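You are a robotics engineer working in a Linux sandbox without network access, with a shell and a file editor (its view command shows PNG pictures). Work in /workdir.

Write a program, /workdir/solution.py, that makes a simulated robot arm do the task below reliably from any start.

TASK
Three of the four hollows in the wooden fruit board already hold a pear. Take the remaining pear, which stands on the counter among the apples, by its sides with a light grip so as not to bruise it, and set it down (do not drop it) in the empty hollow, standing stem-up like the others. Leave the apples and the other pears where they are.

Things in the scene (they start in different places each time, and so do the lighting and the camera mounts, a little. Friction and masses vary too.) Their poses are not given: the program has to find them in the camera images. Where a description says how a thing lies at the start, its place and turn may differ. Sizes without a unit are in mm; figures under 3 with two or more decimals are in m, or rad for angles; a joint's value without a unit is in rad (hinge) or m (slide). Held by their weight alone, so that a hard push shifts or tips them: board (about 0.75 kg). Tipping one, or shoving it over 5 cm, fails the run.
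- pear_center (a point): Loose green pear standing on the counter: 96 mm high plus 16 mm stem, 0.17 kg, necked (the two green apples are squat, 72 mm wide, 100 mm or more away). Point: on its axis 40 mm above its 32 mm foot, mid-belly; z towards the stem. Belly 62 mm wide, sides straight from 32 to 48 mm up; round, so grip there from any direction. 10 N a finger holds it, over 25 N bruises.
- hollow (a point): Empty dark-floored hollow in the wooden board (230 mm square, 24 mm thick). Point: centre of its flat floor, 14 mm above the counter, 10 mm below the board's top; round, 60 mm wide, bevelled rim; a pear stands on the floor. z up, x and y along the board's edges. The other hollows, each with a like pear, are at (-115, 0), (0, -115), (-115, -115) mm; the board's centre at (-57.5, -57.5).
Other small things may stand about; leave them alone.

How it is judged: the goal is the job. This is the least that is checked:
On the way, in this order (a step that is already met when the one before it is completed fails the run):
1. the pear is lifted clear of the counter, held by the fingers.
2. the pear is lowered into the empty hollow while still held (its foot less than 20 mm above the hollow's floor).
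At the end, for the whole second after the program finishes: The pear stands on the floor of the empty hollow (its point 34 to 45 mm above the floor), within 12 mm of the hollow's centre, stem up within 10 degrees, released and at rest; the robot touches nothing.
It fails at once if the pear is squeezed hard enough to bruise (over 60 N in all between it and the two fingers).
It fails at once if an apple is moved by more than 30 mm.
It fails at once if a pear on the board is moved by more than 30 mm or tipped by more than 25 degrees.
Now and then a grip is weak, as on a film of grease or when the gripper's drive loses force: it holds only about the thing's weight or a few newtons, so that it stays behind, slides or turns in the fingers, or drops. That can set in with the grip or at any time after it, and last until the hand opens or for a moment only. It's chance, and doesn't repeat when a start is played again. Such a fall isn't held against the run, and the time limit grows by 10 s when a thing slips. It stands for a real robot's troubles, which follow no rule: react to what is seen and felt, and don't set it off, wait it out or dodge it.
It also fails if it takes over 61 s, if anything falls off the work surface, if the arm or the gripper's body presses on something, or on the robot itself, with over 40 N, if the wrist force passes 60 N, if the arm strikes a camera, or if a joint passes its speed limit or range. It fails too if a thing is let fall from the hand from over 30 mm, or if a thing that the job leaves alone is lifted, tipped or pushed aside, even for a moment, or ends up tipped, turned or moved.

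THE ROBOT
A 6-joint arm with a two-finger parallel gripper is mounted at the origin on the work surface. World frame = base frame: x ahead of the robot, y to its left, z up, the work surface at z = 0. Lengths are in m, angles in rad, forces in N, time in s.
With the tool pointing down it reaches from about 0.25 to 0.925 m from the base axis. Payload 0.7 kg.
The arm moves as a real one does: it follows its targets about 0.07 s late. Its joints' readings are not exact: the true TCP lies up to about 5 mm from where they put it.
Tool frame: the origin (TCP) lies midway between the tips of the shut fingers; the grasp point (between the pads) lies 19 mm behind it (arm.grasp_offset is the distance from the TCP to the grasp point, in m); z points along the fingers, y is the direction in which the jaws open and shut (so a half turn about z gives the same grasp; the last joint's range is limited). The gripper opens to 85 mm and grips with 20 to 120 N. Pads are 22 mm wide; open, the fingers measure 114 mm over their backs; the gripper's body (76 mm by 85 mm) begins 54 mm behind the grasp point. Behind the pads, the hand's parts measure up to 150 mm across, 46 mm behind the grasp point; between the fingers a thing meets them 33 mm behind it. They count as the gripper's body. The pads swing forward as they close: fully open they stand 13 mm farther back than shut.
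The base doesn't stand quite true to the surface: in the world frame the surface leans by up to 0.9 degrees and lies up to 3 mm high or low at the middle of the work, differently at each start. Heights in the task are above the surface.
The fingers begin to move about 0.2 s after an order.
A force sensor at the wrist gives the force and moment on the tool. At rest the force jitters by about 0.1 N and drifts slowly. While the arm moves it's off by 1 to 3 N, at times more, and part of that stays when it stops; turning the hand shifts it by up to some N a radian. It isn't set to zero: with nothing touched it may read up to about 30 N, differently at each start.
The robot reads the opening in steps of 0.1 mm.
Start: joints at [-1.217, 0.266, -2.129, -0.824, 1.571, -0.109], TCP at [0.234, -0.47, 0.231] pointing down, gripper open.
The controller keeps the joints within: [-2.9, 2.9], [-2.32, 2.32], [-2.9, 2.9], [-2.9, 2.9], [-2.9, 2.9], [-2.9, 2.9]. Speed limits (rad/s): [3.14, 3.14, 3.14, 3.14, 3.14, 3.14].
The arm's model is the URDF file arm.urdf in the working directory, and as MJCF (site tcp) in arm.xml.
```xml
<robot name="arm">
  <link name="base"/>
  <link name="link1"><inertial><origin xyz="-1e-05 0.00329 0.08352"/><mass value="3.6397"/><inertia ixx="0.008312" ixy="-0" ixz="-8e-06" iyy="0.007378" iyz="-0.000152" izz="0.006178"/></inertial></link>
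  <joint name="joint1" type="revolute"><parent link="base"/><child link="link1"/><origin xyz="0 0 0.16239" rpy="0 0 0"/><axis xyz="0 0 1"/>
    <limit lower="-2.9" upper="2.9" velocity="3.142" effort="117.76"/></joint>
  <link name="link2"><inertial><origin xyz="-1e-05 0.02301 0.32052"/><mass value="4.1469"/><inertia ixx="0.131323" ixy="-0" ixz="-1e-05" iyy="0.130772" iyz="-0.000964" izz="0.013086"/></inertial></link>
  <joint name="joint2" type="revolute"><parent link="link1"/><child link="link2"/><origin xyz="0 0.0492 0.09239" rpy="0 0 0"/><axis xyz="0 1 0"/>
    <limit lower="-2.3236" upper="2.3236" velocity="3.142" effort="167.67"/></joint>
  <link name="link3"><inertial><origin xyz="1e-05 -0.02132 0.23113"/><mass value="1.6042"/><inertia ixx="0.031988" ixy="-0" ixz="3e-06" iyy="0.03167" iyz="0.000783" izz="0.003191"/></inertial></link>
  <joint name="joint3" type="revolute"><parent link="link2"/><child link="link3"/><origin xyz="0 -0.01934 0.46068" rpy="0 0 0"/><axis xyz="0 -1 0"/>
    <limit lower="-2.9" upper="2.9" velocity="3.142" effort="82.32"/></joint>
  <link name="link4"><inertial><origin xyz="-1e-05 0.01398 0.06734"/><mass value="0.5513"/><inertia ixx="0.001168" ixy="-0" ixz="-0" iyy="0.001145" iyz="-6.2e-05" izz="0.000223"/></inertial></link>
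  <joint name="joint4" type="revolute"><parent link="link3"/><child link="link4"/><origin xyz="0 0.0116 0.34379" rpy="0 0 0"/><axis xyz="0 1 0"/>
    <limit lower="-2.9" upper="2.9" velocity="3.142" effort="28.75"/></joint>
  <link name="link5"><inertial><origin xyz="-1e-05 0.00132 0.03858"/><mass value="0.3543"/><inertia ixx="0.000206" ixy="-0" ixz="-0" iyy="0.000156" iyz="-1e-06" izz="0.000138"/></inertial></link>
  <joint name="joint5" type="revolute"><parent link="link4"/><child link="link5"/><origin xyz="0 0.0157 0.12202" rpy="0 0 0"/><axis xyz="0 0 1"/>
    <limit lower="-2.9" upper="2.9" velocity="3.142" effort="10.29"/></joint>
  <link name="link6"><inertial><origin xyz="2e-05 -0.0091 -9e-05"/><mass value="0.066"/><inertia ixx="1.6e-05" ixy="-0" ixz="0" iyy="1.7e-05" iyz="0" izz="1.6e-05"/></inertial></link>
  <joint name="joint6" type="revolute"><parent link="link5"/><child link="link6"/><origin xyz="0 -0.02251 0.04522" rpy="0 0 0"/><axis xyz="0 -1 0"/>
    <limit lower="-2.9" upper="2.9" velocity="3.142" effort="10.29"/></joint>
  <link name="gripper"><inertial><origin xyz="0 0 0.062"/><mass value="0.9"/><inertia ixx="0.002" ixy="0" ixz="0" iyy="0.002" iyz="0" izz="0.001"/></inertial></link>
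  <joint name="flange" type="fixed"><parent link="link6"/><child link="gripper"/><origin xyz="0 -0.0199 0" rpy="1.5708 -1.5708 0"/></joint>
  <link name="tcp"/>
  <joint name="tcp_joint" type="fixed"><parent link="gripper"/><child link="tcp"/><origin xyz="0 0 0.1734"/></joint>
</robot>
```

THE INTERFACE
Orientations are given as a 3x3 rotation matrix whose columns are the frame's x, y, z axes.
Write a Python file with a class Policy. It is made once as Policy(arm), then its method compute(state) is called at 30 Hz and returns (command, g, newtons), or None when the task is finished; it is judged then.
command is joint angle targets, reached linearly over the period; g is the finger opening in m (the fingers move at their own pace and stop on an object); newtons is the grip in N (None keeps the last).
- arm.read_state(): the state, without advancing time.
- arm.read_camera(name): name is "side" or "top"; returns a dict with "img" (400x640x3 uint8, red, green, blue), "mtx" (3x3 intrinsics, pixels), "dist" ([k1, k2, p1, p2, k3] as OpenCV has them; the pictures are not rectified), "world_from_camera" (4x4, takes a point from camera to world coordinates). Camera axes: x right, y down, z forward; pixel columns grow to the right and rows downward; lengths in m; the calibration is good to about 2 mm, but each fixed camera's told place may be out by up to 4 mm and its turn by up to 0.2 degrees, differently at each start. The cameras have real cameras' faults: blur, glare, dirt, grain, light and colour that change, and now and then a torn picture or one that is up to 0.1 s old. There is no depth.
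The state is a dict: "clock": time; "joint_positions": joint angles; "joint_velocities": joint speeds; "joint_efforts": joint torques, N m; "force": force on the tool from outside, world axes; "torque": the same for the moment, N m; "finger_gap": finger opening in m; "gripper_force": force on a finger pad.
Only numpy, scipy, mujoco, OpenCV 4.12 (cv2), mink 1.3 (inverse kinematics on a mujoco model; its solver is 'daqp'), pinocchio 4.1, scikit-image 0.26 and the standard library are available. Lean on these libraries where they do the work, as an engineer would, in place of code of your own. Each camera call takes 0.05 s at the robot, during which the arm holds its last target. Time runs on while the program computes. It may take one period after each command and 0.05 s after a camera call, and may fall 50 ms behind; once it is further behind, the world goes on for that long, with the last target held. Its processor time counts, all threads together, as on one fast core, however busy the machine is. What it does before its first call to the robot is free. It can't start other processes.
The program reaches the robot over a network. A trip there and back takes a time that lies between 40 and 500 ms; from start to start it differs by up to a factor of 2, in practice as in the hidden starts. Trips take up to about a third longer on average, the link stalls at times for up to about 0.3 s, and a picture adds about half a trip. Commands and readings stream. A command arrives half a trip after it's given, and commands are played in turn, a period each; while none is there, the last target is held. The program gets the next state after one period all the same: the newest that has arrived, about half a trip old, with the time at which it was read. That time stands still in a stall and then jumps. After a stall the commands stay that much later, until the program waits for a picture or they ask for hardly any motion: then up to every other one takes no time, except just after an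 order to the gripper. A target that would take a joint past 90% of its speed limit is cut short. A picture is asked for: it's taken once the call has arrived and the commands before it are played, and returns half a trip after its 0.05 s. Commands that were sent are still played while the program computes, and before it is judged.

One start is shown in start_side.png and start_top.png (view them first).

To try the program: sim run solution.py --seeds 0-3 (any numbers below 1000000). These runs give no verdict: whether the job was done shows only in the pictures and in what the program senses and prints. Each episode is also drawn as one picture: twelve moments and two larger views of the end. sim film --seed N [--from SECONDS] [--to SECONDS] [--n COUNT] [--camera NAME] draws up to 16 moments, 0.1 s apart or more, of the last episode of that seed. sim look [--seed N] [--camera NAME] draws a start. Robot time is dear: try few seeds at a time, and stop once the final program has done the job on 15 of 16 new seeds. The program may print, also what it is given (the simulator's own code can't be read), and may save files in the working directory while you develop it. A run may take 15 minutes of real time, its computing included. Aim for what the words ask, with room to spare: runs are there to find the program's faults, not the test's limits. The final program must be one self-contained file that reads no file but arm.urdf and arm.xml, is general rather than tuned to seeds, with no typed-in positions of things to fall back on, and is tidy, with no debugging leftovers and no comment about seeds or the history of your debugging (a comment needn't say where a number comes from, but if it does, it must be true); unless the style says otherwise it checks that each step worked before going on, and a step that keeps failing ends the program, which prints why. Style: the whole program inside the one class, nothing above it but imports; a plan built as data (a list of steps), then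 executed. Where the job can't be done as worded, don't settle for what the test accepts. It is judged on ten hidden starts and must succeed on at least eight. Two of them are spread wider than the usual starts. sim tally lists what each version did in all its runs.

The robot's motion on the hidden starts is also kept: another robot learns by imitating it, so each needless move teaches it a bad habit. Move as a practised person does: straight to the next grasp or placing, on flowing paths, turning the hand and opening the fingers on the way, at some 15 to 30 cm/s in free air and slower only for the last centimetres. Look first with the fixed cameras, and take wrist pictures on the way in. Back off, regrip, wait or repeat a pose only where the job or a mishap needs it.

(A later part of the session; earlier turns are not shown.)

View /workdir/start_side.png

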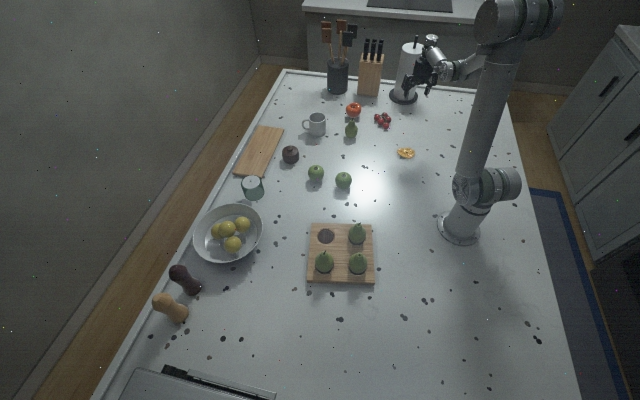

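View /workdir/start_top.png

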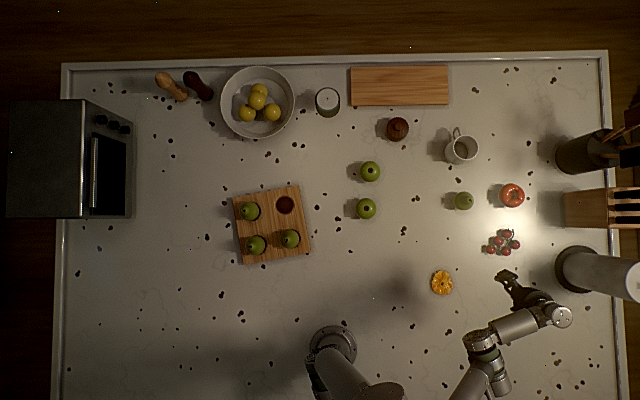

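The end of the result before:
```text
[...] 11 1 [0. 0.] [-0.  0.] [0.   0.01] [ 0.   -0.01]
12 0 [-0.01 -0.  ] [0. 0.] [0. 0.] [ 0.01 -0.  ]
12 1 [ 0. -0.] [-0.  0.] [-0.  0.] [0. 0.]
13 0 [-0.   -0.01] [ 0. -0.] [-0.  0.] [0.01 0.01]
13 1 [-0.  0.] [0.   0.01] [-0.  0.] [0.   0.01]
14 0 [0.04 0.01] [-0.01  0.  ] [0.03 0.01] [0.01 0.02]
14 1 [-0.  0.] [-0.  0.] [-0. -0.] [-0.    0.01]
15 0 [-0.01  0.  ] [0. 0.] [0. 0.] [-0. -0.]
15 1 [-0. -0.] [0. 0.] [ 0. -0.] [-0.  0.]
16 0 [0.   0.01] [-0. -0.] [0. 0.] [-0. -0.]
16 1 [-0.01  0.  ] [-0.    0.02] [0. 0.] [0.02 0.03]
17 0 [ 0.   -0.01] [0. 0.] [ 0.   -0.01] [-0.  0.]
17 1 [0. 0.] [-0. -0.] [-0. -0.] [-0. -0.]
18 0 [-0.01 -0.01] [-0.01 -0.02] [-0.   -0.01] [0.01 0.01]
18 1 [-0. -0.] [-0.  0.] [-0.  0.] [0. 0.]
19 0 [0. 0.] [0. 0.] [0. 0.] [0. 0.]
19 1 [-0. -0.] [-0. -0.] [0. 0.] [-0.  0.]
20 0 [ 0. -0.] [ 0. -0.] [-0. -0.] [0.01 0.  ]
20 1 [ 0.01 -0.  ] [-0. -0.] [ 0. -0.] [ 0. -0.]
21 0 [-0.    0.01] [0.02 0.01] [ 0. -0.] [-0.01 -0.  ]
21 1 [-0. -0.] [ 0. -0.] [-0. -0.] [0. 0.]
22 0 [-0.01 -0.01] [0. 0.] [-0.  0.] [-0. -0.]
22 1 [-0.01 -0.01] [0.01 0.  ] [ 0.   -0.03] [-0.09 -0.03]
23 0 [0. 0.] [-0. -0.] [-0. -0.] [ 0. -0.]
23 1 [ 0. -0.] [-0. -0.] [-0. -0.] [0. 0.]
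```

```bash
cd /workdir; cat > dev/vis.py <<'E'
import cv2
import numpy as np
from types import SimpleNamespace
from scipy.optimize import least_squares
from scipy.spatial.transform import Rotation
from skimage.feature import peak_local_max

class Policy:
    UP = np.array([0.0, 0.0, 1.0])
    # Fruit as strings of balls: (height above the belly's middle, radius).
    PEAR = np.array([[-13, 29], [-8, 31], [0, 31], [8, 30], [16, 25.5], [24, 21], [32, 16.5], [38, 14], [44, 12]]) / 1000
    APPLE = np.array([[-6, 30], [0, 36]]) / 1000
    PEAR_MID, APPLE_MID = 0.040, 0.036
    FLOOR, BOARD_TOP, PITCH = 0.014, 0.024, 0.115
    AREA = (0.10, 0.90, -0.70, 0.70)
    CELL = 0.005

    def __init__(self, arm):
        self.arm = arm
        self.camera_fix = {"top": np.zeros(6), "side": np.zeros(6)}
        self.plane = np.zeros(3)
        x0, x1, y0, y1 = self.AREA
        self.grid = np.stack(np.meshgrid(np.arange(x0, x1, self.CELL), np.arange(y0, y1, self.CELL), [0.0], indexing="ij"), -1)[:, :, 0]

    def _picture(self, name):
        shot = self.arm.read_camera(name)
        view = SimpleNamespace(name=name, mtx=shot["mtx"], dist=np.ravel(shot["dist"]), told=shot["world_from_camera"])
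        self._mount(view, self.camera_fix[name])
        counter = self._sample(view, shot["img"], self.grid[10:-40:4, 30:-30:4]).reshape(-1, 3).astype(float)
        counter = counter[(counter.min(1) > 4) & (counter.max(1) < 245)]
        white = np.median(counter / counter.mean(1, keepdims=True), 0) * np.median(counter.mean(1))
        img = np.minimum(shot["img"] / white, 255 / white.max()).astype(np.float32)
        img = cv2.GaussianBlur(img, (0, 0), 0.6)
        # brightness, green minus red, green minus blue
        colour = cv2.transform(img, np.array([[1 / 3, 1 / 3, 1 / 3], [-1, 1, 0], [0, 1, -1]]))
        small = cv2.resize(colour, None, fx=0.25, fy=0.25, interpolation=cv2.INTER_AREA)
        grey = (np.hypot(small[..., 1], small[..., 2]) < 0.15 * small[..., 0]).astype(np.float32)[..., None]
        cast = cv2.GaussianBlur(small * grey, (0, 0), 4) / (cv2.GaussianBlur(grey, (0, 0), 4)[..., None] + 0.02)
        colour[..., 1:] -= cv2.resize(cast, img.shape[1::-1])[..., 1:]
        view.colour = colour
        light = colour[..., 0] + 0.08
        gr, gb = colour[..., 1] / light, colour[..., 2] / light
        view.green = np.clip(np.minimum(gr + 0.2 * gb, 0.5 * gb), 0, None)
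        view.wood = np.clip(np.minimum(-gr, gb), 0, None)
        return view

    @staticmethod
    def _mount(view, fix):
        view.eye = view.told[:3, 3] + fix[:3]
        view.axes = cv2.Rodrigues(fix[3:])[0] @ view.told[:3, :3]

    @staticmethod
    def _project(view, points):
        p = (points - view.eye) @ view.axes
        x, y = p[..., 0] / p[..., 2], p[..., 1] / p[..., 2]
        k1, k2, p1, p2, k3 = view.dist
        r2 = x * x + y * y
        gain = 1 + r2 * (k1 + r2 * (k2 + r2 * k3))
        u = x * gain + 2 * p1 * x * y + p2 * (r2 + 2 * x * x)
        v = y * gain + 2 * p2 * x * y + p1 * (r2 + 2 * y * y)
        return np.stack([view.mtx[0, 0] * u + view.mtx[0, 2], view.mtx[1, 1] * v + view.mtx[1, 2]], -1)

    def _sample(self, view, image, points):
        pixels = self._project(view, points).astype(np.float32)
        return cv2.remap(image, pixels, None, cv2.INTER_LINEAR, borderMode=cv2.BORDER_REPLICATE)

    @staticmethod
    def _unit(v):
        return v / (np.linalg.norm(v, axis=-1, keepdims=True) + 1e-12)

    def _surface(self, point):
        return self.plane[0] + (point[..., 0] - 0.5) * self.plane[1] + point[..., 1] * self.plane[2]

    def _fruit_outline(self, view, balls, centre, axis, count=48):
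        ray = self._unit(centre - view.eye)
        across = self._unit(np.cross(ray, view.axes[:, 1]))
        turn = np.linspace(0, 2 * np.pi, count, endpoint=False)[:, None]
        spokes = np.cos(turn) * across + np.sin(turn) * np.cross(ray, across)
        middles = centre + balls[:, :1] * axis
        scale = ((centre - view.eye) @ ray) / ((middles - view.eye) @ ray)
        flat = view.eye + (middles - view.eye) * scale[:, None] - centre
        along = spokes @ flat.T
        chord = (balls[:, 1] * scale) ** 2 - (flat ** 2).sum(1) + along ** 2
        reach = np.where(chord > 0, along + np.sqrt(np.abs(chord)), 0)
        outer = reach.argmax(1)
        normals = self._unit(spokes * reach.max(1)[:, None] - flat[outer])
        return middles[outer] + balls[outer, 1:] * normals, normals

    def _board_outline(self, view, hollow, axes):
        points, normals = [], []
        middle = hollow + axes @ [-self.PITCH / 2, -self.PITCH / 2, 0]
        for out in (axes[:, 0], axes[:, 1], -axes[:, 0], -axes[:, 1]):
            along = np.cross(axes[:, 2], out)
            edge = middle + 0.115 * out + np.linspace(-0.1, 0.1, 24)[:, None] * along
            facing = (view.eye - edge[0]) @ out > 0
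            edge = edge + axes[:, 2] * (-self.FLOOR if facing else self.BOARD_TOP - self.FLOOR)
            normal = self._unit(np.cross(along, edge - view.eye))
            points.append(edge)
            normals.append(normal * np.sign(normal @ out)[:, None])
        for seat in self._seats(hollow, axes):
            rim, normal = self._fruit_outline(view, self.PEAR, seat, axes[:, 2], 24)
            points.append(rim)
            normals.append(normal)
        return np.vstack(points), np.vstack(normals)

    def _seats(self, hollow, axes):
        return hollow + np.array([[-1, 0, 0], [0, -1, 0], [-1, -1, 0]]) * self.PITCH @ axes.T + self.PEAR_MID * axes[:, 2]

    def _edges(self, view, points, normals, span):
        steps = np.arange(-span - 0.002, span + 0.0021, 0.001)
        profile = self._sample(view, view.colour, points[:, None] + steps[:, None] * normals[:, None])
        change = profile[:, 4:] - profile[:, :-4]
        light = profile[..., 0].mean(1, keepdims=True) + 0.2
        strength = np.linalg.norm(change * [0.3, 1.5, 1.0], axis=-1) / light
        steps = steps[2:-2]
        best = (strength * np.exp(-0.5 * (steps / span) ** 2)).argmax(1)
        weight = strength ** 4 * (np.abs(steps - steps[best, None]) < 0.0035) + 1e-12
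        return (weight * steps).sum(1) / weight.sum(1), strength[np.arange(len(best)), best]

    def _fit(self, views, outline, centre, axes, spread):
        moved = np.zeros(6)
        prior = np.diag(1 / np.square(spread))
        for span in (0.012, 0.010, 0.007, 0.005, 0.005):
            rows, gaps, weights = [], [], []
            for view in views:
                points, normals = outline(view, centre, axes)
                gap, strength = self._edges(view, points, normals, span)
                rows.append(np.hstack([normals, np.cross(points - centre, normals)]))
                gaps.append(gap)
                weights.append(np.minimum(strength / np.median(strength), 1))
            rows, gaps, weights = np.vstack(rows), np.hstack(gaps), np.hstack(weights)
            step = np.zeros(6)
            for scale in (span / 2, span / 4, 0.0015):
                w = weights / (1 + ((gaps - rows @ step) / scale) ** 2) / 0.002 ** 2
                step = np.linalg.solve(rows.T * w @ rows + prior, rows.T @ (w * gaps) - prior @ moved)
            moved += step
            centre, axes = centre + step[:3], cv2.Rodrigues(step[3:])[0] @ axes
        miss = gaps - rows @ step
        return SimpleNamespace(centre=centre, axes=axes, match=np.mean(weights * np.exp(-0.5 * (miss / 0.0015) ** 2)), miss=miss)

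    def _chart(self, view, layer, height, radius):
        points = self.grid + (height + self._surface(self.grid))[..., None] * self.UP
        return cv2.GaussianBlur(self._sample(view, layer, points), (0, 0), radius / self.CELL)

    def _at(self, chart, points):
        cells = np.rint((points[..., :2] - self.grid[0, 0, :2]) / self.CELL).astype(int)
        cells = np.clip(cells, 0, np.array(chart.shape[:2]) - 1)
        return chart[cells[..., 0], cells[..., 1]]

    def _fruit_chart(self, views, height):
        top, side = (self._chart(view, np.sqrt(view.green), height, 0.014) for view in views)
        return top * side

    def _find_board(self, views):
        fruit = np.sqrt(self._fruit_chart(views, self.FLOOR + self.PEAR_MID))
        wood = sum(self._chart(view, view.wood, self.BOARD_TOP, 0.01) for view in views) / 2
        dark = 0
        for view in views:
            light = view.colour[..., 0]
            inner, outer = (self._chart(view, light, self.FLOOR, r) for r in (0.012, 0.030))
            dark = dark + (outer - inner) / (outer + 0.05)
        spots = self.grid[tuple(peak_local_max(dark * (wood > 0.02), min_distance=5, num_peaks=25).T)]
        turns = Rotation.from_euler("z", np.arange(0, 360, 2)[:, None], degrees=True).as_matrix()
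        def around(offsets):
            return spots[:, None, None] + (np.array(offsets) * self.PITCH @ turns.transpose(0, 2, 1))
        score = self._at(fruit, around([[-1, 0, 0], [0, -1, 0], [-1, -1, 0]])).prod(-1)
        score *= np.sqrt(self._at(wood, around([[-.5, -.5, 0], [-.5, .2, 0], [.2, -.5, 0]])).mean(-1)) * self._at(dark, spots)[:, None]
        spot, turn = np.unravel_index(score.argmax(), score.shape)
        self.dbg=(score.max(), np.sort(score.max(1))[-2])
        start = spots[spot] + self.FLOOR * self.UP
        spread = [0.02, 0.02, 1e-5, 1e-5, 1e-5, 0.1]
        return [self._fit([view], self._board_outline, start, turns[turn], spread) for view in views]

    def _fit_standing(self, views, balls, centre):
        def outline(view, centre, axes):
            return self._fruit_outline(view, balls, centre, axes[:, 2])
        return [self._fit([view], outline, centre, np.eye(3), [0.02, 0.02, 1e-5, 1e-5, 1e-5, 1e-5]) for view in views]
E
cat > dev/tv.py <<'E'
import pickle,glob,numpy as np,cv2,time,sys
sys.path.insert(0,'dev')
from vis import *
np.set_printoptions(precision=1,suppress=True,linewidth=200)
D=[pickle.load(open(f,'rb')) for f in sorted(glob.glob('data/c*.pkl'))]
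class A:
    def __init__(s,d): s.d=dict(d['pics'][:2])
    def read_camera(s,n): return s.d[n]
tiles=[];out=[]
def tile(P,v,img,pts,c,w):
    u=P._project(v,c).round().astype(int)-w
    k=200/(2*w)
    im=img[u[1]:u[1]+2*w,u[0]:u[0]+2*w,::-1].astype(np.float32); im=np.clip(im*130/im.mean(),0,255).astype(np.uint8)
    im=cv2.resize(im,(200,200),interpolation=cv2.INTER_CUBIC)
    for q in (P._project(v,pts)-u+.5)*k-.5: cv2.circle(im,tuple(q.round().astype(int)),1,(255,0,255),-1)
    return im
for i,d in enumerate(D):
    a=A(d);P=Policy(a);t=time.time()
    V=[P._picture(n) for n in('top','side')]
    B=P._find_board(V)
    print(i,'board',B[0].centre[:2]*1e3,(B[1].centre-B[0].centre)[:2]*1e3,'%.2f %.2f'%(B[0].match,B[1].match),'dyaw %.1f'%np.degrees(Rotation.from_matrix(B[0].axes.T@B[1].axes).magnitude()),'%.4f %.4f'%P.dbg,'t %.2f'%(time.time()-t))
    row=[tile(P,v,a.d[v.name]['img'],P._board_outline(v,b.centre,b.axes)[0],b.centre+b.axes@[-.0575,-.0575,0],52) for v,b in zip(V,B)]
    F=P._fruit_chart(V,.04)
    S=P._seats(B[0].centre,B[0].axes);res=[]
    for c in peak_local_max(F,min_distance=8,num_peaks=8):
        p=P.grid[tuple(c)]+[0,0,.04]
        if np.linalg.norm(S-p,axis=1).min()<.05: continue
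        fp=P._fit_standing(V,P.PEAR,p);fa=P._fit_standing(V,P.APPLE,p)
        col=[P._chart(v,v.colour,.04,.01)[tuple(c)] for v in V]
        print('    ',p[:2]*1e3,'F %.3f'%F[tuple(c)],'pear %.2f %.2f apple %.2f %.2f'%(fp[0].match,fp[1].match,fa[0].match,fa[1].match),(fp[1].centre-fp[0].centre)[:2]*1e3,'hue %.2f %.2f'%tuple(x[1]/x[2] for x in col))
        res.append((fp,fa))
    res=sorted(res[:3],key=lambda r:-(r[0][0].match+r[0][1].match-r[1][0].match-r[1][1].match))
    row+=[tile(P,v,a.d[v.name]['img'],P._fruit_outline(v,P.PEAR,f.centre,P.UP)[0],f.centre,16) for v,f in zip(V,res[0][0])]
    row+=[tile(P,v,a.d[v.name]['img'],P._fruit_outline(v,P.APPLE,f.centre,P.UP)[0],f.centre,16) for v,f in zip(V,res[1][1])][1:]
    tiles.append(np.hstack(row))
cv2.imwrite('pics/v.png',np.hstack([np.vstack(tiles[:9]),np.vstack(tiles[15:])]))
E
OMP_NUM_THREADS=1 python dev/tv.py
```

View /workdir/pics/v.png

```text
0 board [507.7 308.3] [ 2.2 -7.1] 0.79 0.67 dyaw 0.3 0.0346 0.0004 t 0.05
     [ 655. -150.] F 0.214 pear 0.61 0.74 apple 0.45 0.70 [ 0.8 -1.9] hue 0.20 0.28
     [ 545. -270.] F 0.209 pear 0.53 0.64 apple 0.53 0.73 [ 1.4 -3.2] hue 0.17 0.28
     [ 500. -165.] F 0.150 pear 0.73 0.73 apple 0.31 0.35 [ 0.6 -3.1] hue 0.10 0.17
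     [740.  10.] F 0.040 pear 0.34 0.28 apple 0.34 0.26 [-25.   12.6] hue 0.29 1.12
     [205. 415.] F 0.016 pear 0.32 0.40 apple 0.30 0.32 [11.1 -1. ] hue 0.18 0.31
1 board [493.9 235.9] [1.3 0.8] 0.72 0.79 dyaw 0.1 0.0486 0.0004 t 0.05
     [460. -95.] F 0.232 pear 0.47 0.60 apple 0.68 0.71 [-1.6  5.7] hue 0.31 0.26
     [ 575. -110.] F 0.226 pear 0.46 0.64 apple 0.69 0.71 [2.6 8.5] hue 0.29 0.31
     [ 390. -375.] F 0.153 pear 0.69 0.53 apple 0.37 0.26 [ 2.1 12.9] hue 0.11 0.06
     [210. 415.] F 0.016 pear 0.48 0.31 apple 0.33 0.30 [13.3 -9.8] hue 0.89 0.81
     [800. 275.] F 0.013 pear 0.40 0.46 apple 0.41 0.30 [-0.1 -1.6] hue -0.14 -0.17
2 board [468.2  83.3] [-5.7 -3.2] 0.74 0.80 dyaw 0.2 0.0068 0.0000 t 0.05
     [ 595. -155.] F 0.183 pear 0.49 0.45 apple 0.58 0.59 [-7.9  3. ] hue 0.26 0.25
     [ 530. -300.] F 0.174 pear 0.47 0.61 apple 0.53 0.61 [-5.   7.8] hue 0.24 0.20
     [ 435. -170.] F 0.131 pear 0.73 0.65 apple 0.30 0.31 [-5.7  3.9] hue 0.11 0.09
     [765.  40.] F 0.028 pear 0.30 0.36 apple 0.35 0.39 [-9.3  9.9] hue 0.43 0.88
     [ 725. -405.] F 0.007 pear 0.43 0.29 apple 0.57 0.37 [7.1 0.6] hue 0.06 0.14
3 board [442.  338.1] [0.2 2.9] 0.82 0.79 dyaw 0.4 0.0423 0.0000 t 0.05
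     [420. -55.] F 0.165 pear 0.34 0.49 apple 0.57 0.74 [-1.2  5.1] hue 0.08 0.18
     [ 670. -115.] F 0.146 pear 0.63 0.67 apple 0.30 0.33 [-0.9  2. ] hue 0.07 0.11
     [ 505. -280.] F 0.144 pear 0.47 0.47 apple 0.56 0.72 [-0.7  8.5] hue 0.11 0.19
     [780.  25.] F 0.019 pear 0.29 0.18 apple 0.36 0.29 [-0.4  0. ] hue 0.14 0.43
     [ 250. -630.] F 0.002 pear 0.32 0.38 apple 0.39 0.46 [ 5.2 17.7] hue 0.22 -0.13
4 board [589.8  42.3] [2.7 1.9] 0.84 0.74 dyaw 0.5 0.0286 0.0008 t 0.05
     [635. -85.] F 0.139 pear 0.60 0.66 apple 0.55 0.69 [3.3 7.6] hue 0.09 0.08
     [ 495. -105.] F 0.087 pear 0.51 0.40 apple 0.54 0.70 [3.4 6.3] hue 0.10 0.09
     [ 595. -210.] F 0.064 pear 0.72 0.61 apple 0.33 0.34 [2.8 5.7] hue -0.03 -0.03
     [780.  15.] F 0.034 pear 0.32 0.37 apple 0.35 0.39 [-1.8 11.9] hue 0.02 0.10
     [200. 405.] F 0.007 pear 0.43 0.34 apple 0.41 0.33 [13.9  5.7] hue 0.07 0.15
5 board [600.1 200.5] [ 3.4 -0.3] 0.79 0.83 dyaw 0.1 0.0208 0.0001 t 0.05
     [ 535. -280.] F 0.166 pear 0.58 0.51 apple 0.58 0.72 [-0.8  3.3] hue 0.23 0.11
     [ 655. -120.] F 0.129 pear 0.58 0.49 apple 0.60 0.73 [2.3 7.2] hue 0.16 0.15
     [ 550. -200.] F 0.110 pear 0.74 0.63 apple 0.38 0.40 [1.7 1.2] hue 0.13 0.02
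     [770.  10.] F 0.016 pear 0.35 0.38 apple 0.37 0.41 [-1.6  9.5] hue 0.27 0.52
     [210. 410.] F 0.013 pear 0.31 0.37 apple 0.40 0.44 [7.1 3. ] hue 0.20 0.30
6 board [586.1 314.9] [ 0.4 -3.1] 0.82 0.80 dyaw 0.1 0.0214 0.0000 t 0.05
     [ 490. -235.] F 0.197 pear 0.64 0.69 apple 0.45 0.68 [1.2 6.1] hue 0.25 0.24
     [440. -60.] F 0.195 pear 0.51 0.65 apple 0.45 0.75 [1.7 4.5] hue 0.25 0.28
     [ 615. -200.] F 0.160 pear 0.54 0.69 apple 0.33 0.41 [0.5 5.5] hue 0.18 0.17
     [705.  50.] F 0.016 pear 0.32 0.38 apple 0.36 0.43 [-2.1  9.5] hue 0.86 1.06
     [205. 410.] F 0.010 pear 0.36 0.29 apple 0.36 0.27 [10.3 -0.9] hue 0.56 0.63
7 board [477.6 160.3] [ 3.2 -0. ] 0.81 0.83 dyaw 0.1 0.0298 0.0000 t 0.06
     [ 635. -135.] F 0.149 pear 0.45 0.43 apple 0.54 0.68 [0.9 3.5] hue 0.21 0.32
     [475. -85.] F 0.137 pear 0.44 0.45 apple 0.60 0.61 [0.5 4.2] hue 0.19 0.34
     [ 365. -290.] F 0.104 pear 0.59 0.66 apple 0.28 0.27 [2.3 8. ] hue 0.04 0.18
     [735.  40.] F 0.024 pear 0.32 0.34 apple 0.37 0.32 [0.9 8.6] hue 0.45 0.41
     [ 660. -390.] F 0.015 pear 0.42 0.19 apple 0.55 0.31 [ 11.8 -26.2] hue -0.04 0.35
8 board [424.2 319.6] [-6.5  4.7] 0.74 0.73 dyaw 0.7 0.0207 0.0000 t 0.05
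     [ 485. -225.] F 0.155 pear 0.45 0.58 apple 0.47 0.76 [-4.  11.3] hue 0.28 0.34
     [450. -60.] F 0.155 pear 0.48 0.65 apple 0.55 0.75 [-6.1  7. ] hue 0.27 0.33
     [ 625. -150.] F 0.142 pear 0.65 0.71 apple 0.29 0.46 [-5.1 11.3] hue 0.17 0.19
     [750.   0.] F 0.015 pear 0.31 0.26 apple 0.34 0.35 [-11.2   8.2] hue 0.31 1.11
     [205. 420.] F 0.006 pear 0.43 0.26 apple 0.39 0.27 [5.  5.2] hue 0.08 0.64
9 board [477.8  68.1] [-0.9  2.6] 0.84 0.69 dyaw 0.4 0.0266 0.0002 t 0.06
     [ 465. -315.] F 0.206 pear 0.56 0.53 apple 0.54 0.70 [-0.3 12.1] hue 0.20 0.30
     [430. -50.] F 0.185 pear 0.44 0.46 apple 0.60 0.76 [-1.8  4.3] hue 0.18 0.24
     [ 620. -120.] F 0.155 pear 0.66 0.69 apple 0.32 0.31 [-2.4  9. ] hue 0.05 0.18
     [805.  15.] F 0.017 pear 0.33 0.43 apple 0.37 0.40 [-14.   -9.4] hue 0.34 1.07
     [205. 410.] F 0.009 pear 0.38 0.32 apple 0.26 0.32 [3.1 5. ] hue 0.09 0.23
10 board [453.3 316.2] [-2.5 -4. ] 0.74 0.77 dyaw 0.1 0.0382 0.0000 t 0.05
     [420. -80.] F 0.172 pear 0.55 0.50 apple 0.67 0.73 [-2.8  3.6] hue 0.20 0.34
     [ 490. -320.] F 0.154 pear 0.58 0.54 apple 0.56 0.61 [-5.1 -1.6] hue 0.14 0.28
     [ 620. -210.] F 0.112 pear 0.73 0.53 apple 0.30 0.31 [-2.8 -1.1] hue 0.06 0.20
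     [205. 410.] F 0.015 pear 0.36 0.36 apple 0.34 0.35 [5.7 1. ] hue 0.54 0.74
     [735. -55.] F 0.004 pear 0.31 0.36 apple 0.37 0.41 [-5.  16.3] hue 0.35 1.20
11 board [446.3 207.3] [7.7 1.6] 0.80 0.82 dyaw 0.1 0.0087 0.0000 t 0.06
     [ 610. -175.] F 0.133 pear 0.61 0.53 apple 0.45 0.73 [6.8 3.1] hue 0.28 0.22
     [ 465. -115.] F 0.073 pear 0.68 0.53 apple 0.32 0.68 [6.3 3.8] hue 0.49 0.20
     [ 365. -370.] F 0.048 pear 0.34 0.57 apple 0.32 0.26 [ 7.2 -3.4] hue 0.18 0.09
     [735.  50.] F 0.017 pear 0.46 0.29 apple 0.91 0.37 [-13.7  15.5] hue 0.59 0.61
     [205. 410.] F 0.009 pear 0.32 0.37 apple 0.32 0.30 [14.4 11.9] hue 0.85 0.59
12 board [517.3 142. ] [-3.   0.1] 0.80 0.78 dyaw 0.1 0.0384 0.0000 t 0.05
     [ 520. -295.] F 0.231 pear 0.61 0.64 apple 0.49 0.74 [-4.   9.5] hue 0.21 0.27
     [635. -90.] F 0.090 pear 0.72 0.51 apple 0.50 0.67 [-4.6 10. ] hue 0.20 0.40
     [555. -40.] F 0.068 pear 0.70 0.67 apple 0.29 0.31 [-4.3  4.9] hue 0.11 0.23
     [755.   0.] F 0.030 pear 0.31 0.33 apple 0.38 0.36 [-5.6 12.1] hue 0.34 1.03
     [200. 410.] F 0.008 pear 0.33 0.40 apple 0.33 0.23 [11.2  6.6] hue 0.17 0.33
13 board [485.  352.4] [ 3.5 -3.6] 0.80 0.71 dyaw 0.1 0.0343 0.0000 t 0.05
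     [ 525. -310.] F 0.229 pear 0.58 0.64 apple 0.58 0.80 [ 1.6 -2.2] hue 0.28 0.30
     [ 605. -110.] F 0.222 pear 0.51 0.71 apple 0.51 0.74 [ 2.9 -1.1] hue 0.25 0.30
     [555.   5.] F 0.170 pear 0.76 0.76 apple 0.31 0.46 [ 2.6 -2.4] hue 0.17 0.17
     [785.  30.] F 0.022 pear 0.31 0.35 apple 0.34 0.42 [-25.8  16.2] hue 1.33 1.29
     [210. 410.] F 0.017 pear 0.40 0.32 apple 0.32 0.41 [9.9 1. ] hue 0.51 0.59
14 board [560.  207.5] [-4.7 -2.9] 0.79 0.81 dyaw 0.1 0.0434 0.0001 t 0.05
     [ 465. -255.] F 0.212 pear 0.42 0.63 apple 0.58 0.74 [-5.8  1.9] hue 0.28 0.20
     [710.  -5.] F 0.211 pear 0.69 0.70 apple 0.37 0.37 [-6.4  1. ] hue 0.16 0.14
     [ 440. -140.] F 0.201 pear 0.49 0.65 apple 0.60 0.79 [-3.7  3.4] hue 0.30 0.21
     [790.  20.] F 0.038 pear 0.47 0.36 apple 0.30 0.31 [11.3 12.5] hue 0.69 1.00
     [205. 410.] F 0.010 pear 0.41 0.38 apple 0.39 0.44 [0.1 4.1] hue 0.18 0.68
15 board [615.5 240.6] [-0.6  1. ] 0.83 0.76 dyaw 0.3 0.0414 0.0000 t 0.05
     [ 490. -285.] F 0.219 pear 0.59 0.63 apple 0.48 0.81 [ 3.3 -0.6] hue 0.18 0.32
     [ 590. -110.] F 0.198 pear 0.51 0.58 apple 0.52 0.81 [0.9 3.9] hue 0.20 0.29
     [500. -55.] F 0.149 pear 0.73 0.70 apple 0.31 0.45 [ 0.9 -0. ] hue 0.09 0.19
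     [745.  55.] F 0.054 pear 0.31 0.39 apple 0.37 0.30 [-0.9 10. ] hue 0.81 1.12
     [205. 415.] F 0.012 pear 0.35 0.40 apple 0.33 0.31 [ 2.8 10.7] hue 0.41 0.50
16 board [628.8  96.4] [ 5.6 -9.8] 0.81 0.71 dyaw 0.3 0.0109 0.0000 t 0.06
     [ 425. -100.] F 0.154 pear 0.45 0.41 apple 0.48 0.73 [ 5.  -4.5] hue 0.29 0.25
     [ 435. -305.] F 0.110 pear 0.67 0.68 apple 0.33 0.29 [ 5.3 -4.2] hue 0.14 0.07
     [ 580. -140.] F 0.104 pear 0.51 0.51 apple 0.42 0.58 [ 3.6 -2.2] hue 0.32 0.29
     [775.  30.] F 0.015 pear 0.32 0.34 apple 0.35 0.34 [-6.9  1.7] hue 1.24 0.39
     [200. 410.] F 0.014 pear 0.33 0.22 apple 0.42 0.27 [11.9 -2.4] hue 0.73 0.52
17 board [466.2 104.3] [-0.9  2.5] 0.86 0.86 dyaw 0.3 0.0177 0.0001 t 0.06
     [ 530. -310.] F 0.190 pear 0.71 0.49 apple 0.45 0.69 [0.  7.7] hue 0.25 0.28
     [480. -65.] F 0.177 pear 0.56 0.66 apple 0.45 0.64 [-1.6  5.2] hue 0.22 0.28
     [ 485. -220.] F 0.129 pear 0.62 0.62 apple 0.28 0.38 [-0.9  5.9] hue 0.15 0.19
     [775.  20.] F 0.016 pear 0.30 0.36 apple 0.35 0.38 [-2.8  8.4] hue 0.94 1.36
     [205. 415.] F 0.008 pear 0.39 0.38 apple 0.29 0.37 [ 3.4 13.8] hue 0.13 0.49
18 board [569.7 250.4] [ 4.4 -2. ] 0.78 0.81 dyaw 0.0 0.0243 0.0000 t 0.05
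     [ 630. -165.] F 0.197 pear 0.79 0.62 apple 0.45 0.73 [8.1 0.6] hue 0.17 0.26
     [ 445. -330.] F 0.188 pear 0.65 0.52 apple 0.49 0.65 [ 7.3 -2.7] hue 0.11 0.25
     [ 435. -220.] F 0.129 pear 0.65 0.67 apple 0.35 0.49 [ 6.8 -1.3] hue 0.04 0.14
     [750.  25.] F 0.036 pear 0.33 0.26 apple 0.39 0.31 [-28.4   5.8] hue 0.48 1.05
     [205. 410.] F 0.010 pear 0.34 0.39 apple 0.33 0.25 [9.3 6.3] hue 0.24 0.31
19 board [390.1 217.1] [ 2.7 -4.5] 0.77 0.83 dyaw 0.2 0.0407 0.0001 t 0.05
     [ 620. -175.] F 0.165 pear 0.67 0.57 apple 0.53 0.75 [ 3.1 -0.1] hue 0.21 0.26
     [ 480. -280.] F 0.121 pear 0.55 0.43 apple 0.55 0.68 [1.5 0.7] hue 0.12 0.21
     [455. -95.] F 0.067 pear 0.71 0.61 apple 0.28 0.32 [ 2.1 -1.2] hue 0.11 0.01
     [735. -55.] F 0.011 pear 0.35 0.27 apple 0.36 0.32 [-29.7  -8.4] hue 0.50 0.49
     [810. 180.] F 0.008 pear 0.36 0.45 apple 0.35 0.24 [ 19.4 -15.5] hue -0.15 -0.19
20 board [523.  308.7] [3.7 0.1] 0.85 0.81 dyaw 0.2 0.0458 0.0000 t 0.05
     [ 510. -140.] F 0.186 pear 0.44 0.56 apple 0.57 0.77 [2.5 1.2] hue 0.30 0.23
     [ 475. -290.] F 0.175 pear 0.49 0.48 apple 0.64 0.67 [3.7 1.2] hue 0.29 0.19
     [ 565. -220.] F 0.170 pear 0.69 0.65 apple 0.32 0.41 [ 4.1 -0.2] hue 0.20 0.15
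     [775.  20.] F 0.028 pear 0.34 0.36 apple 0.36 0.24 [-0.9  3.4] hue 1.07 0.68
     [210. 410.] F 0.014 pear 0.38 0.35 apple 0.34 0.42 [10.6 10.5] hue 0.61 0.57
21 board [555. 399.] [-2.6  2. ] 0.82 0.63 dyaw 0.5 0.0376 0.0001 t 0.05
     [ 535. -310.] F 0.249 pear 0.65 0.69 apple 0.53 0.75 [-1.9  5.1] hue 0.25 0.30
     [ 575. -155.] F 0.238 pear 0.48 0.58 apple 0.59 0.69 [2.2 5.2] hue 0.25 0.29
     [ 450. -180.] F 0.185 pear 0.70 0.74 apple 0.29 0.35 [-0.2  3.5] hue 0.13 0.18
     [755.  35.] F 0.015 pear 0.32 0.37 apple 0.34 0.41 [-4.7 13.1] hue 0.36 1.59
     [205. 410.] F 0.012 pear 0.34 0.30 apple 0.33 0.39 [8.5 3.7] hue 0.42 0.48
22 board [554.7 119.1] [-7.5 -4.2] 0.74 0.72 dyaw 0.1 0.0408 0.0000 t 0.05
     [ 605. -115.] F 0.209 pear 0.68 0.54 apple 0.57 0.75 [-7.4  3.5] hue 0.22 0.32
     [ 435. -330.] F 0.208 pear 0.44 0.58 apple 0.66 0.73 [-4.7 -0.9] hue 0.16 0.29
     [ 475. -230.] F 0.142 pear 0.63 0.67 apple 0.29 0.38 [-6.5 -0.7] hue 0.07 0.15
     [800. 280.] F 0.022 pear 0.42 0.45 apple 0.34 0.33 [-10.5  -3. ] hue -0.14 -0.14
     [775.   0.] F 0.019 pear 0.33 0.39 apple 0.37 0.27 [ 3.1 -9.3] hue 0.38 1.52
23 board [525.6 115.4] [-2.8 -0.7] 0.73 0.76 dyaw 0.3 0.0187 0.0000 t 0.05
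     [ 555. -355.] F 0.113 pear 0.45 0.51 apple 0.62 0.74 [-0.2  3.3] hue -0.01 0.25
     [ 625. -135.] F 0.104 pear 0.51 0.51 apple 0.68 0.70 [-1.6  6.5] hue -0.01 0.26
     [ 530. -125.] F 0.058 pear 0.71 0.58 apple 0.30 0.29 [-2.   2.7] hue -0.02 0.15
     [820.  50.] F 0.015 pear 0.50 0.28 apple 0.85 0.23 [-2.4  1. ] hue 0.17 0.98
     [205. 410.] F 0.009 pear 0.31 0.32 apple 0.31 0.41 [6.9 6.8] hue -0.11 0.34
```

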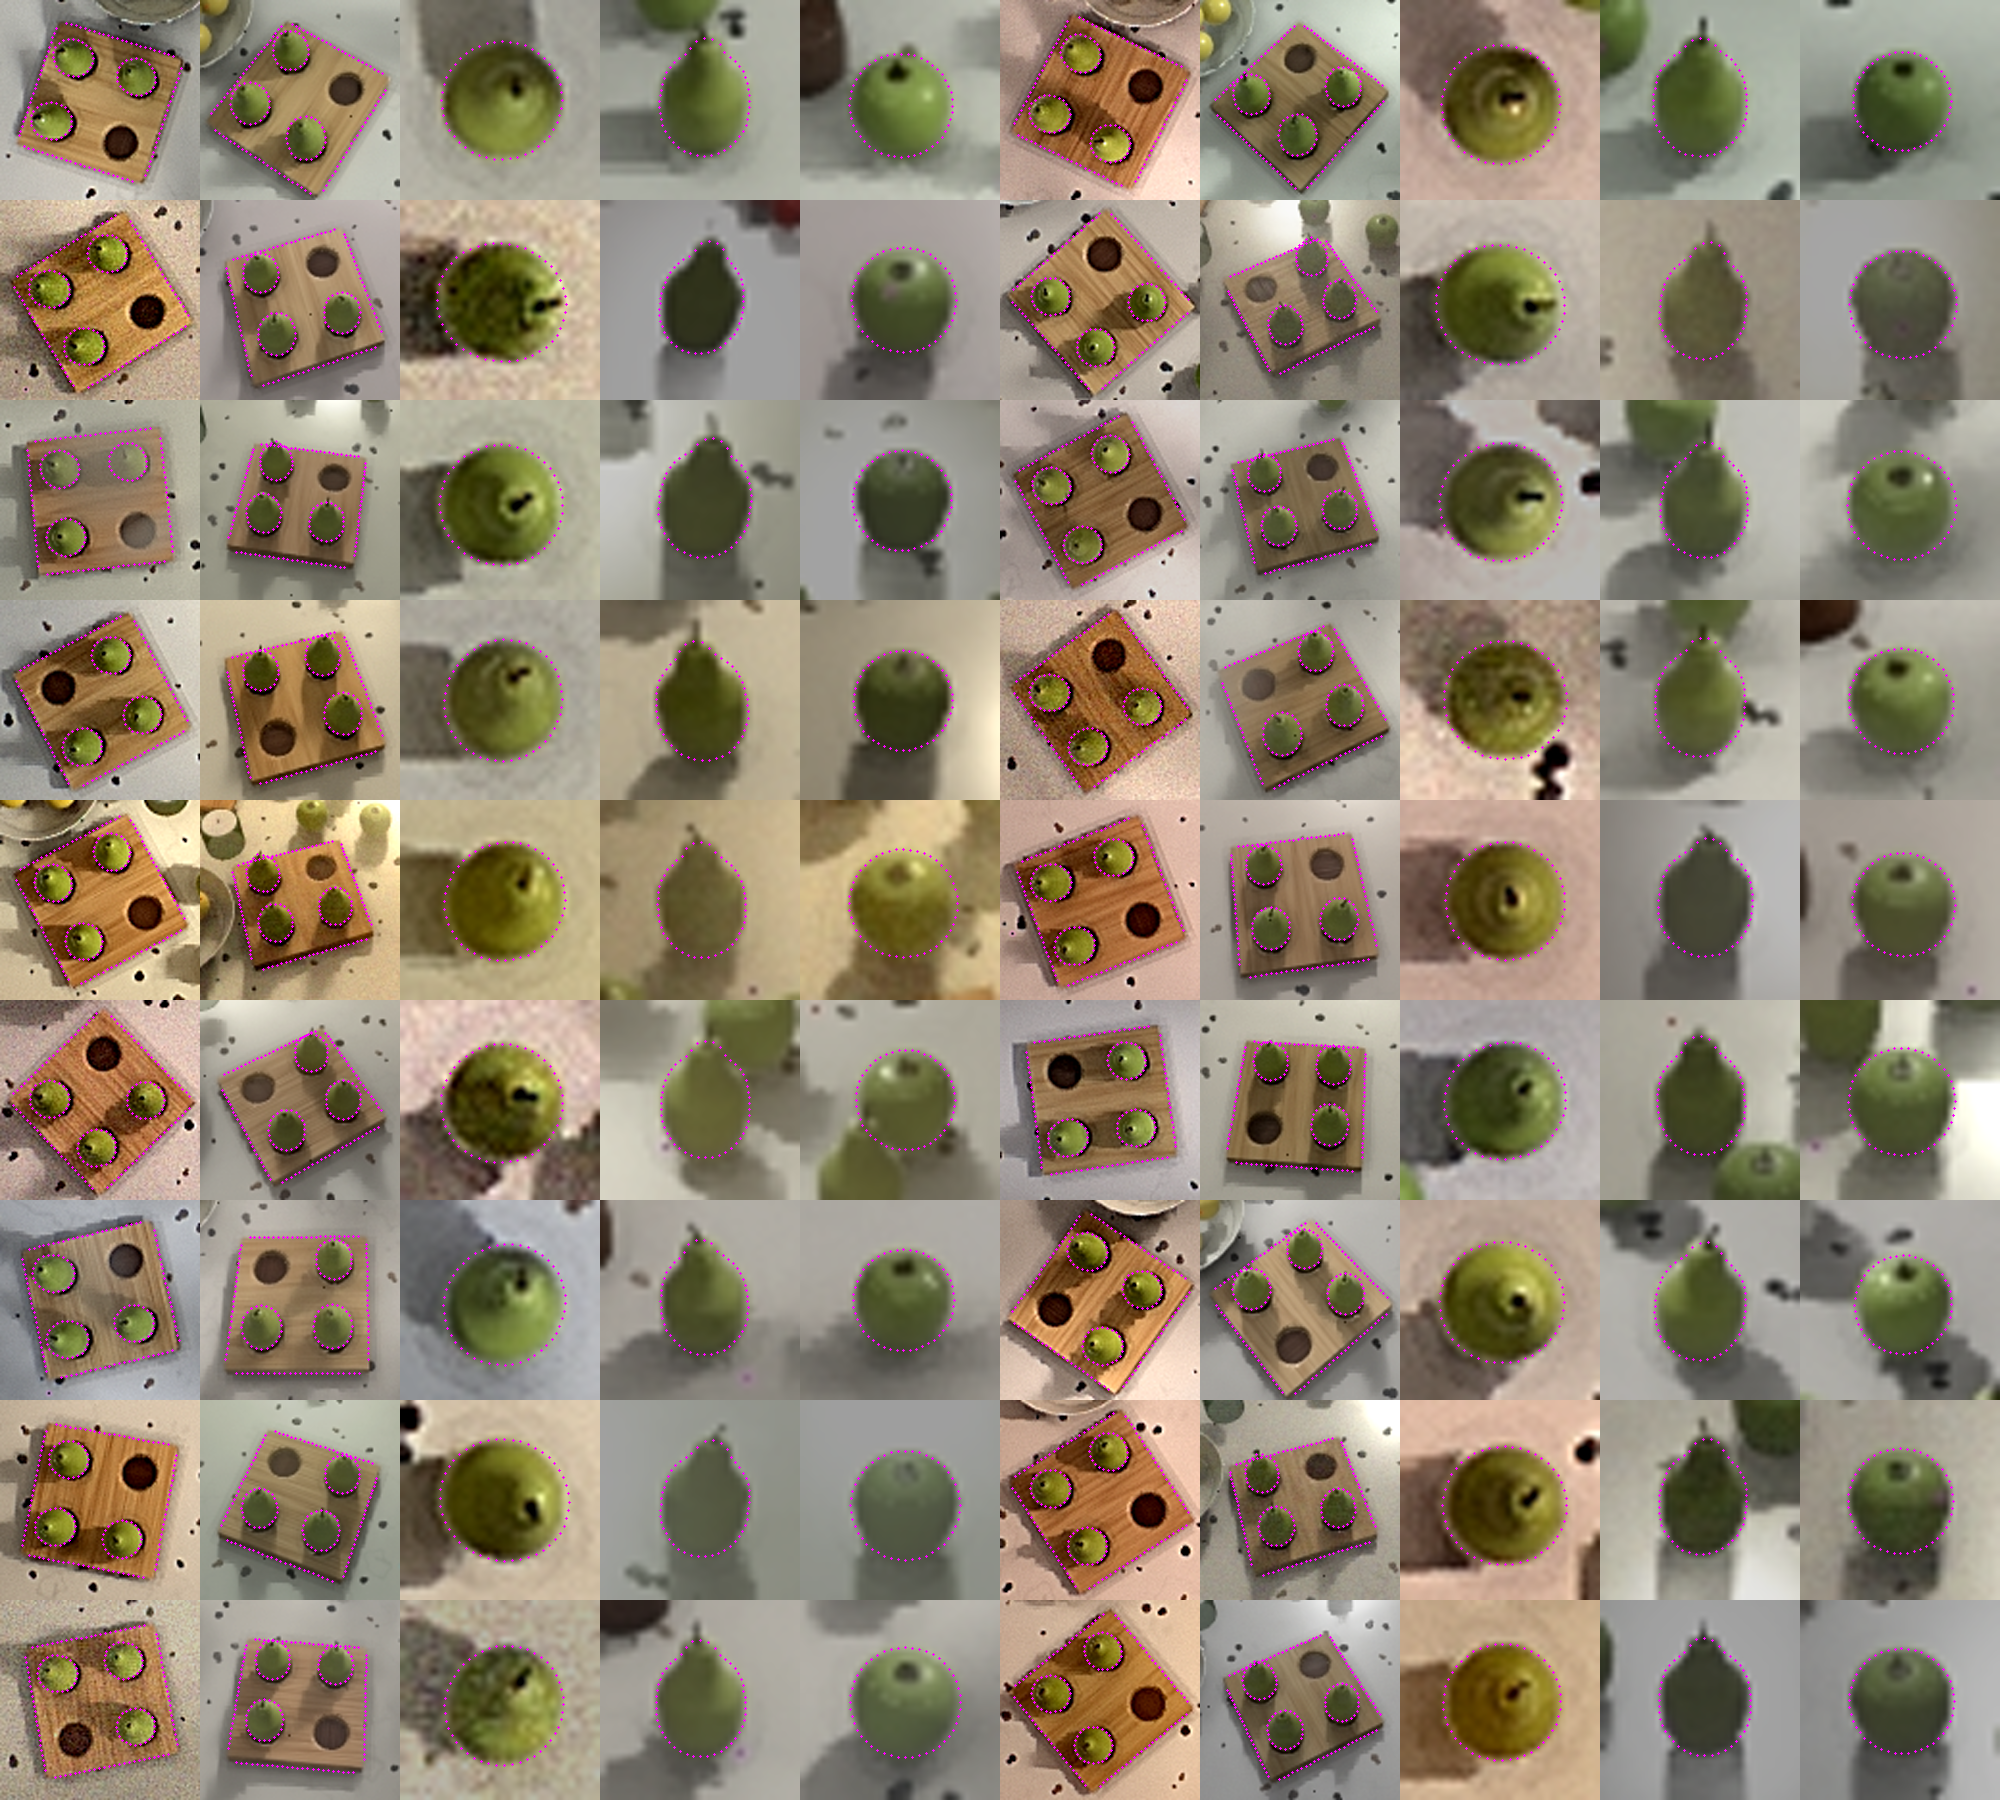

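```bash
cd /workdir; cat > dev/shape.py <<'E'
import pickle,glob,numpy as np,cv2,time,sys
sys.path.insert(0,'dev')
from vis import *
np.set_printoptions(precision=1,suppress=True,linewidth=200)
D=[pickle.load(open(f,'rb')) for f in sorted(glob.glob('data/c*.pkl'))]
class A:
    def __init__(s,d): s.d=dict(d['pics'][:2])
    def read_camera(s,n): return s.d[n]
items=[]
for i,d in enumerate(D):
    a=A(d);P=Policy(a);V=[P._picture(n) for n in('top','side')];B=P._find_board(V)
    F=P._fruit_chart(V,.04);S=P._seats(B[0].centre,B[0].axes);res=[]
    for c in peak_local_max(F,min_distance=8,num_peaks=8):
        p=P.grid[tuple(c)]+[0,0,.04]
        if np.linalg.norm(S-p,axis=1).min()<.05: continue
        fp=P._fit_standing(V,P.PEAR,p);fa=P._fit_standing(V,P.APPLE,p)
        res.append((-(fp[0].match+fp[1].match-fa[0].match-fa[1].match),p))
    res=sorted(res[:3],key=lambda r:r[0]);items.append((V,B,[r[1] for r in res]))
def tune(balls,idx):
  balls=balls.copy()
  for it in range(8):
    J=[];r=[];m=[];dd=[]
    for V,B,ps in items:
      for k in idx:
        fs=P._fit_standing(V,balls,ps[k]);m.append([f.match for f in fs]);dd.append((fs[1].centre-fs[0].centre-B[1].centre+B[0].centre)[:2])
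        for v,f in zip(V,fs):
            p,n=P._fruit_outline(v,balls,f.centre,P.UP)
            mid=f.centre+balls[:,:1]*P.UP
            o=np.abs(np.linalg.norm(p[:,None]-mid,axis=2)-balls[:,1]).argmin(1)
            J.append(np.eye(len(balls))[o]);r.append(f.miss)
    J=np.vstack(J);r=np.hstack(r);w=1/(1+(r/.0015)**2)
    print(balls[:,1]*1e3,np.mean(m,0)*100,np.mean(dd,0)*1e3,np.std(dd,0)*1e3,J.sum(0))
    balls[:,1]+=np.linalg.solve(J.T*w@J+20*np.eye(len(balls)),J.T@(w*r))
tune(np.array([[-14, 28], [-8, 30], [0, 30], [6, 28.5], [14, 24.5], [22, 20], [30, 15.5], [37, 13], [43, 11.5]])/1e3,[0])
tune(np.array([[-12,29],[-6, 33], [-1, 35]])/1e3,[1,2])
# board pears and hollow against the board pose
e=[]
for V,B,ps in items:
  for v,b in zip(V,B):
    def ring(view,c,ax):
        t=np.linspace(0,2*np.pi,40,endpoint=False);o=np.c_[np.cos(t),np.sin(t),0*t];p=c+.029*o+[0,0,.004]
        n=P._unit(np.cross(np.cross(P.UP,o),p-view.eye));return p,n*np.sign((n*o).sum(1))[:,None]
    h=P._fit([v],ring,b.centre,np.eye(3),[.02,.02,1e-5,1e-5,1e-5,1e-5])
    e.append(np.r_[(h.centre-b.centre)[:2]*1e3,h.match*100,np.median(h.miss)*1e3])
e=np.array(e);print(e[::2].mean(0),e[::2].std(0),e[1::2].mean(0),e[1::2].std(0))
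print(np.mean([B[1].centre-B[0].centre for _,B,_ in items],0)*1e3)
E
OMP_NUM_THREADS=1 python dev/shape.py
```

```text
[28.  30.  30.  28.5 24.5 20.  15.5 13.  11.5] [88.4 76.3] [-0.   3.7] [1.2 3.4] [307. 738. 800. 228.  78.  21.   0.   9. 123.]
[28.2 29.7 29.9 28.2 24.2 20.2 15.5 13.2 12.3] [89.3 78.9] [0.  3.5] [1.2 3.3] [348. 648. 885. 196.  40.  49.   0.   0. 138.]
[28.3 29.6 29.9 28.  23.8 20.2 15.5 13.2 12.7] [89.5 80.2] [0.1 3.5] [1.2 3.3] [375. 566. 969. 177.   6.  65.   0.   0. 146.]
[28.3 29.5 29.9 27.8 23.7 20.  15.5 13.2 13. ] [89.6 81.1] [0.1 3.5] [1.2 3.3] [ 401.  509. 1026.  148.   13.   54.    0.    0.  153.]
[28.3 29.5 29.9 27.6 23.5 19.8 15.5 13.2 13.1] [89.7 81.1] [0.1 3.3] [1.2 3.4] [ 434.  444. 1075.  131.   13.   53.    0.    0.  154.]
[28.4 29.4 29.9 27.5 23.4 19.7 15.5 13.2 13.2] [89.6 81.5] [0.1 3.3] [1.2 3.3] [ 470.  382. 1125.  103.   15.   55.    0.    0.  154.]
[28.4 29.4 29.9 27.3 23.3 19.6 15.5 13.2 13.2] [89.7 81.6] [0.2 3.2] [1.1 3.3] [ 500.  325. 1171.   78.   25.   51.    0.    0.  154.]
[28.4 29.3 30.  27.1 23.1 19.6 15.5 13.2 13.2] [89.5 81.7] [0.2 3.1] [1.1 3.3] [ 524.  288. 1207.   54.   20.   57.    0.    0.  154.]
[29. 33. 35.] [78.4 80.5] [0.3 3.1] [1.4 2.9] [  96.  536. 3976.]
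[29.3 33.2 34.5] [85.8 82.1] [0.4 2.6] [1.4 2.8] [ 109.  699. 3800.]
[29.6 33.4 34.3] [88.1 82.4] [0.5 2.3] [1.5 2.8] [ 168.  903. 3537.]
[30.  33.5 34.2] [88.6 82.6] [0.5 2.2] [1.5 2.8] [ 315.  896. 3397.]
[30.3 33.4 34.2] [88.8 82.7] [0.6 2.1] [1.5 2.8] [ 416.  817. 3375.]
[30.6 33.4 34.1] [89.  82.9] [0.6 2. ] [1.5 2.8] [ 485.  733. 3390.]
[30.8 33.4 34.1] [89.1 83.1] [0.6 1.8] [1.5 2.8] [ 545.  664. 3399.]
[31.  33.3 34.1] [89.1 83. ] [0.6 1.8] [1.5 2.8] [ 578.  610. 3420.]
[-0.2 -1.2 78.8  0.7] [ 0.5  0.4 11.1  0.4] [ 0.3 -0.9 56.5  1.3] [0.7 0.8 7.3 0.2]
[ 0.1 -1.1 -0. ]
```

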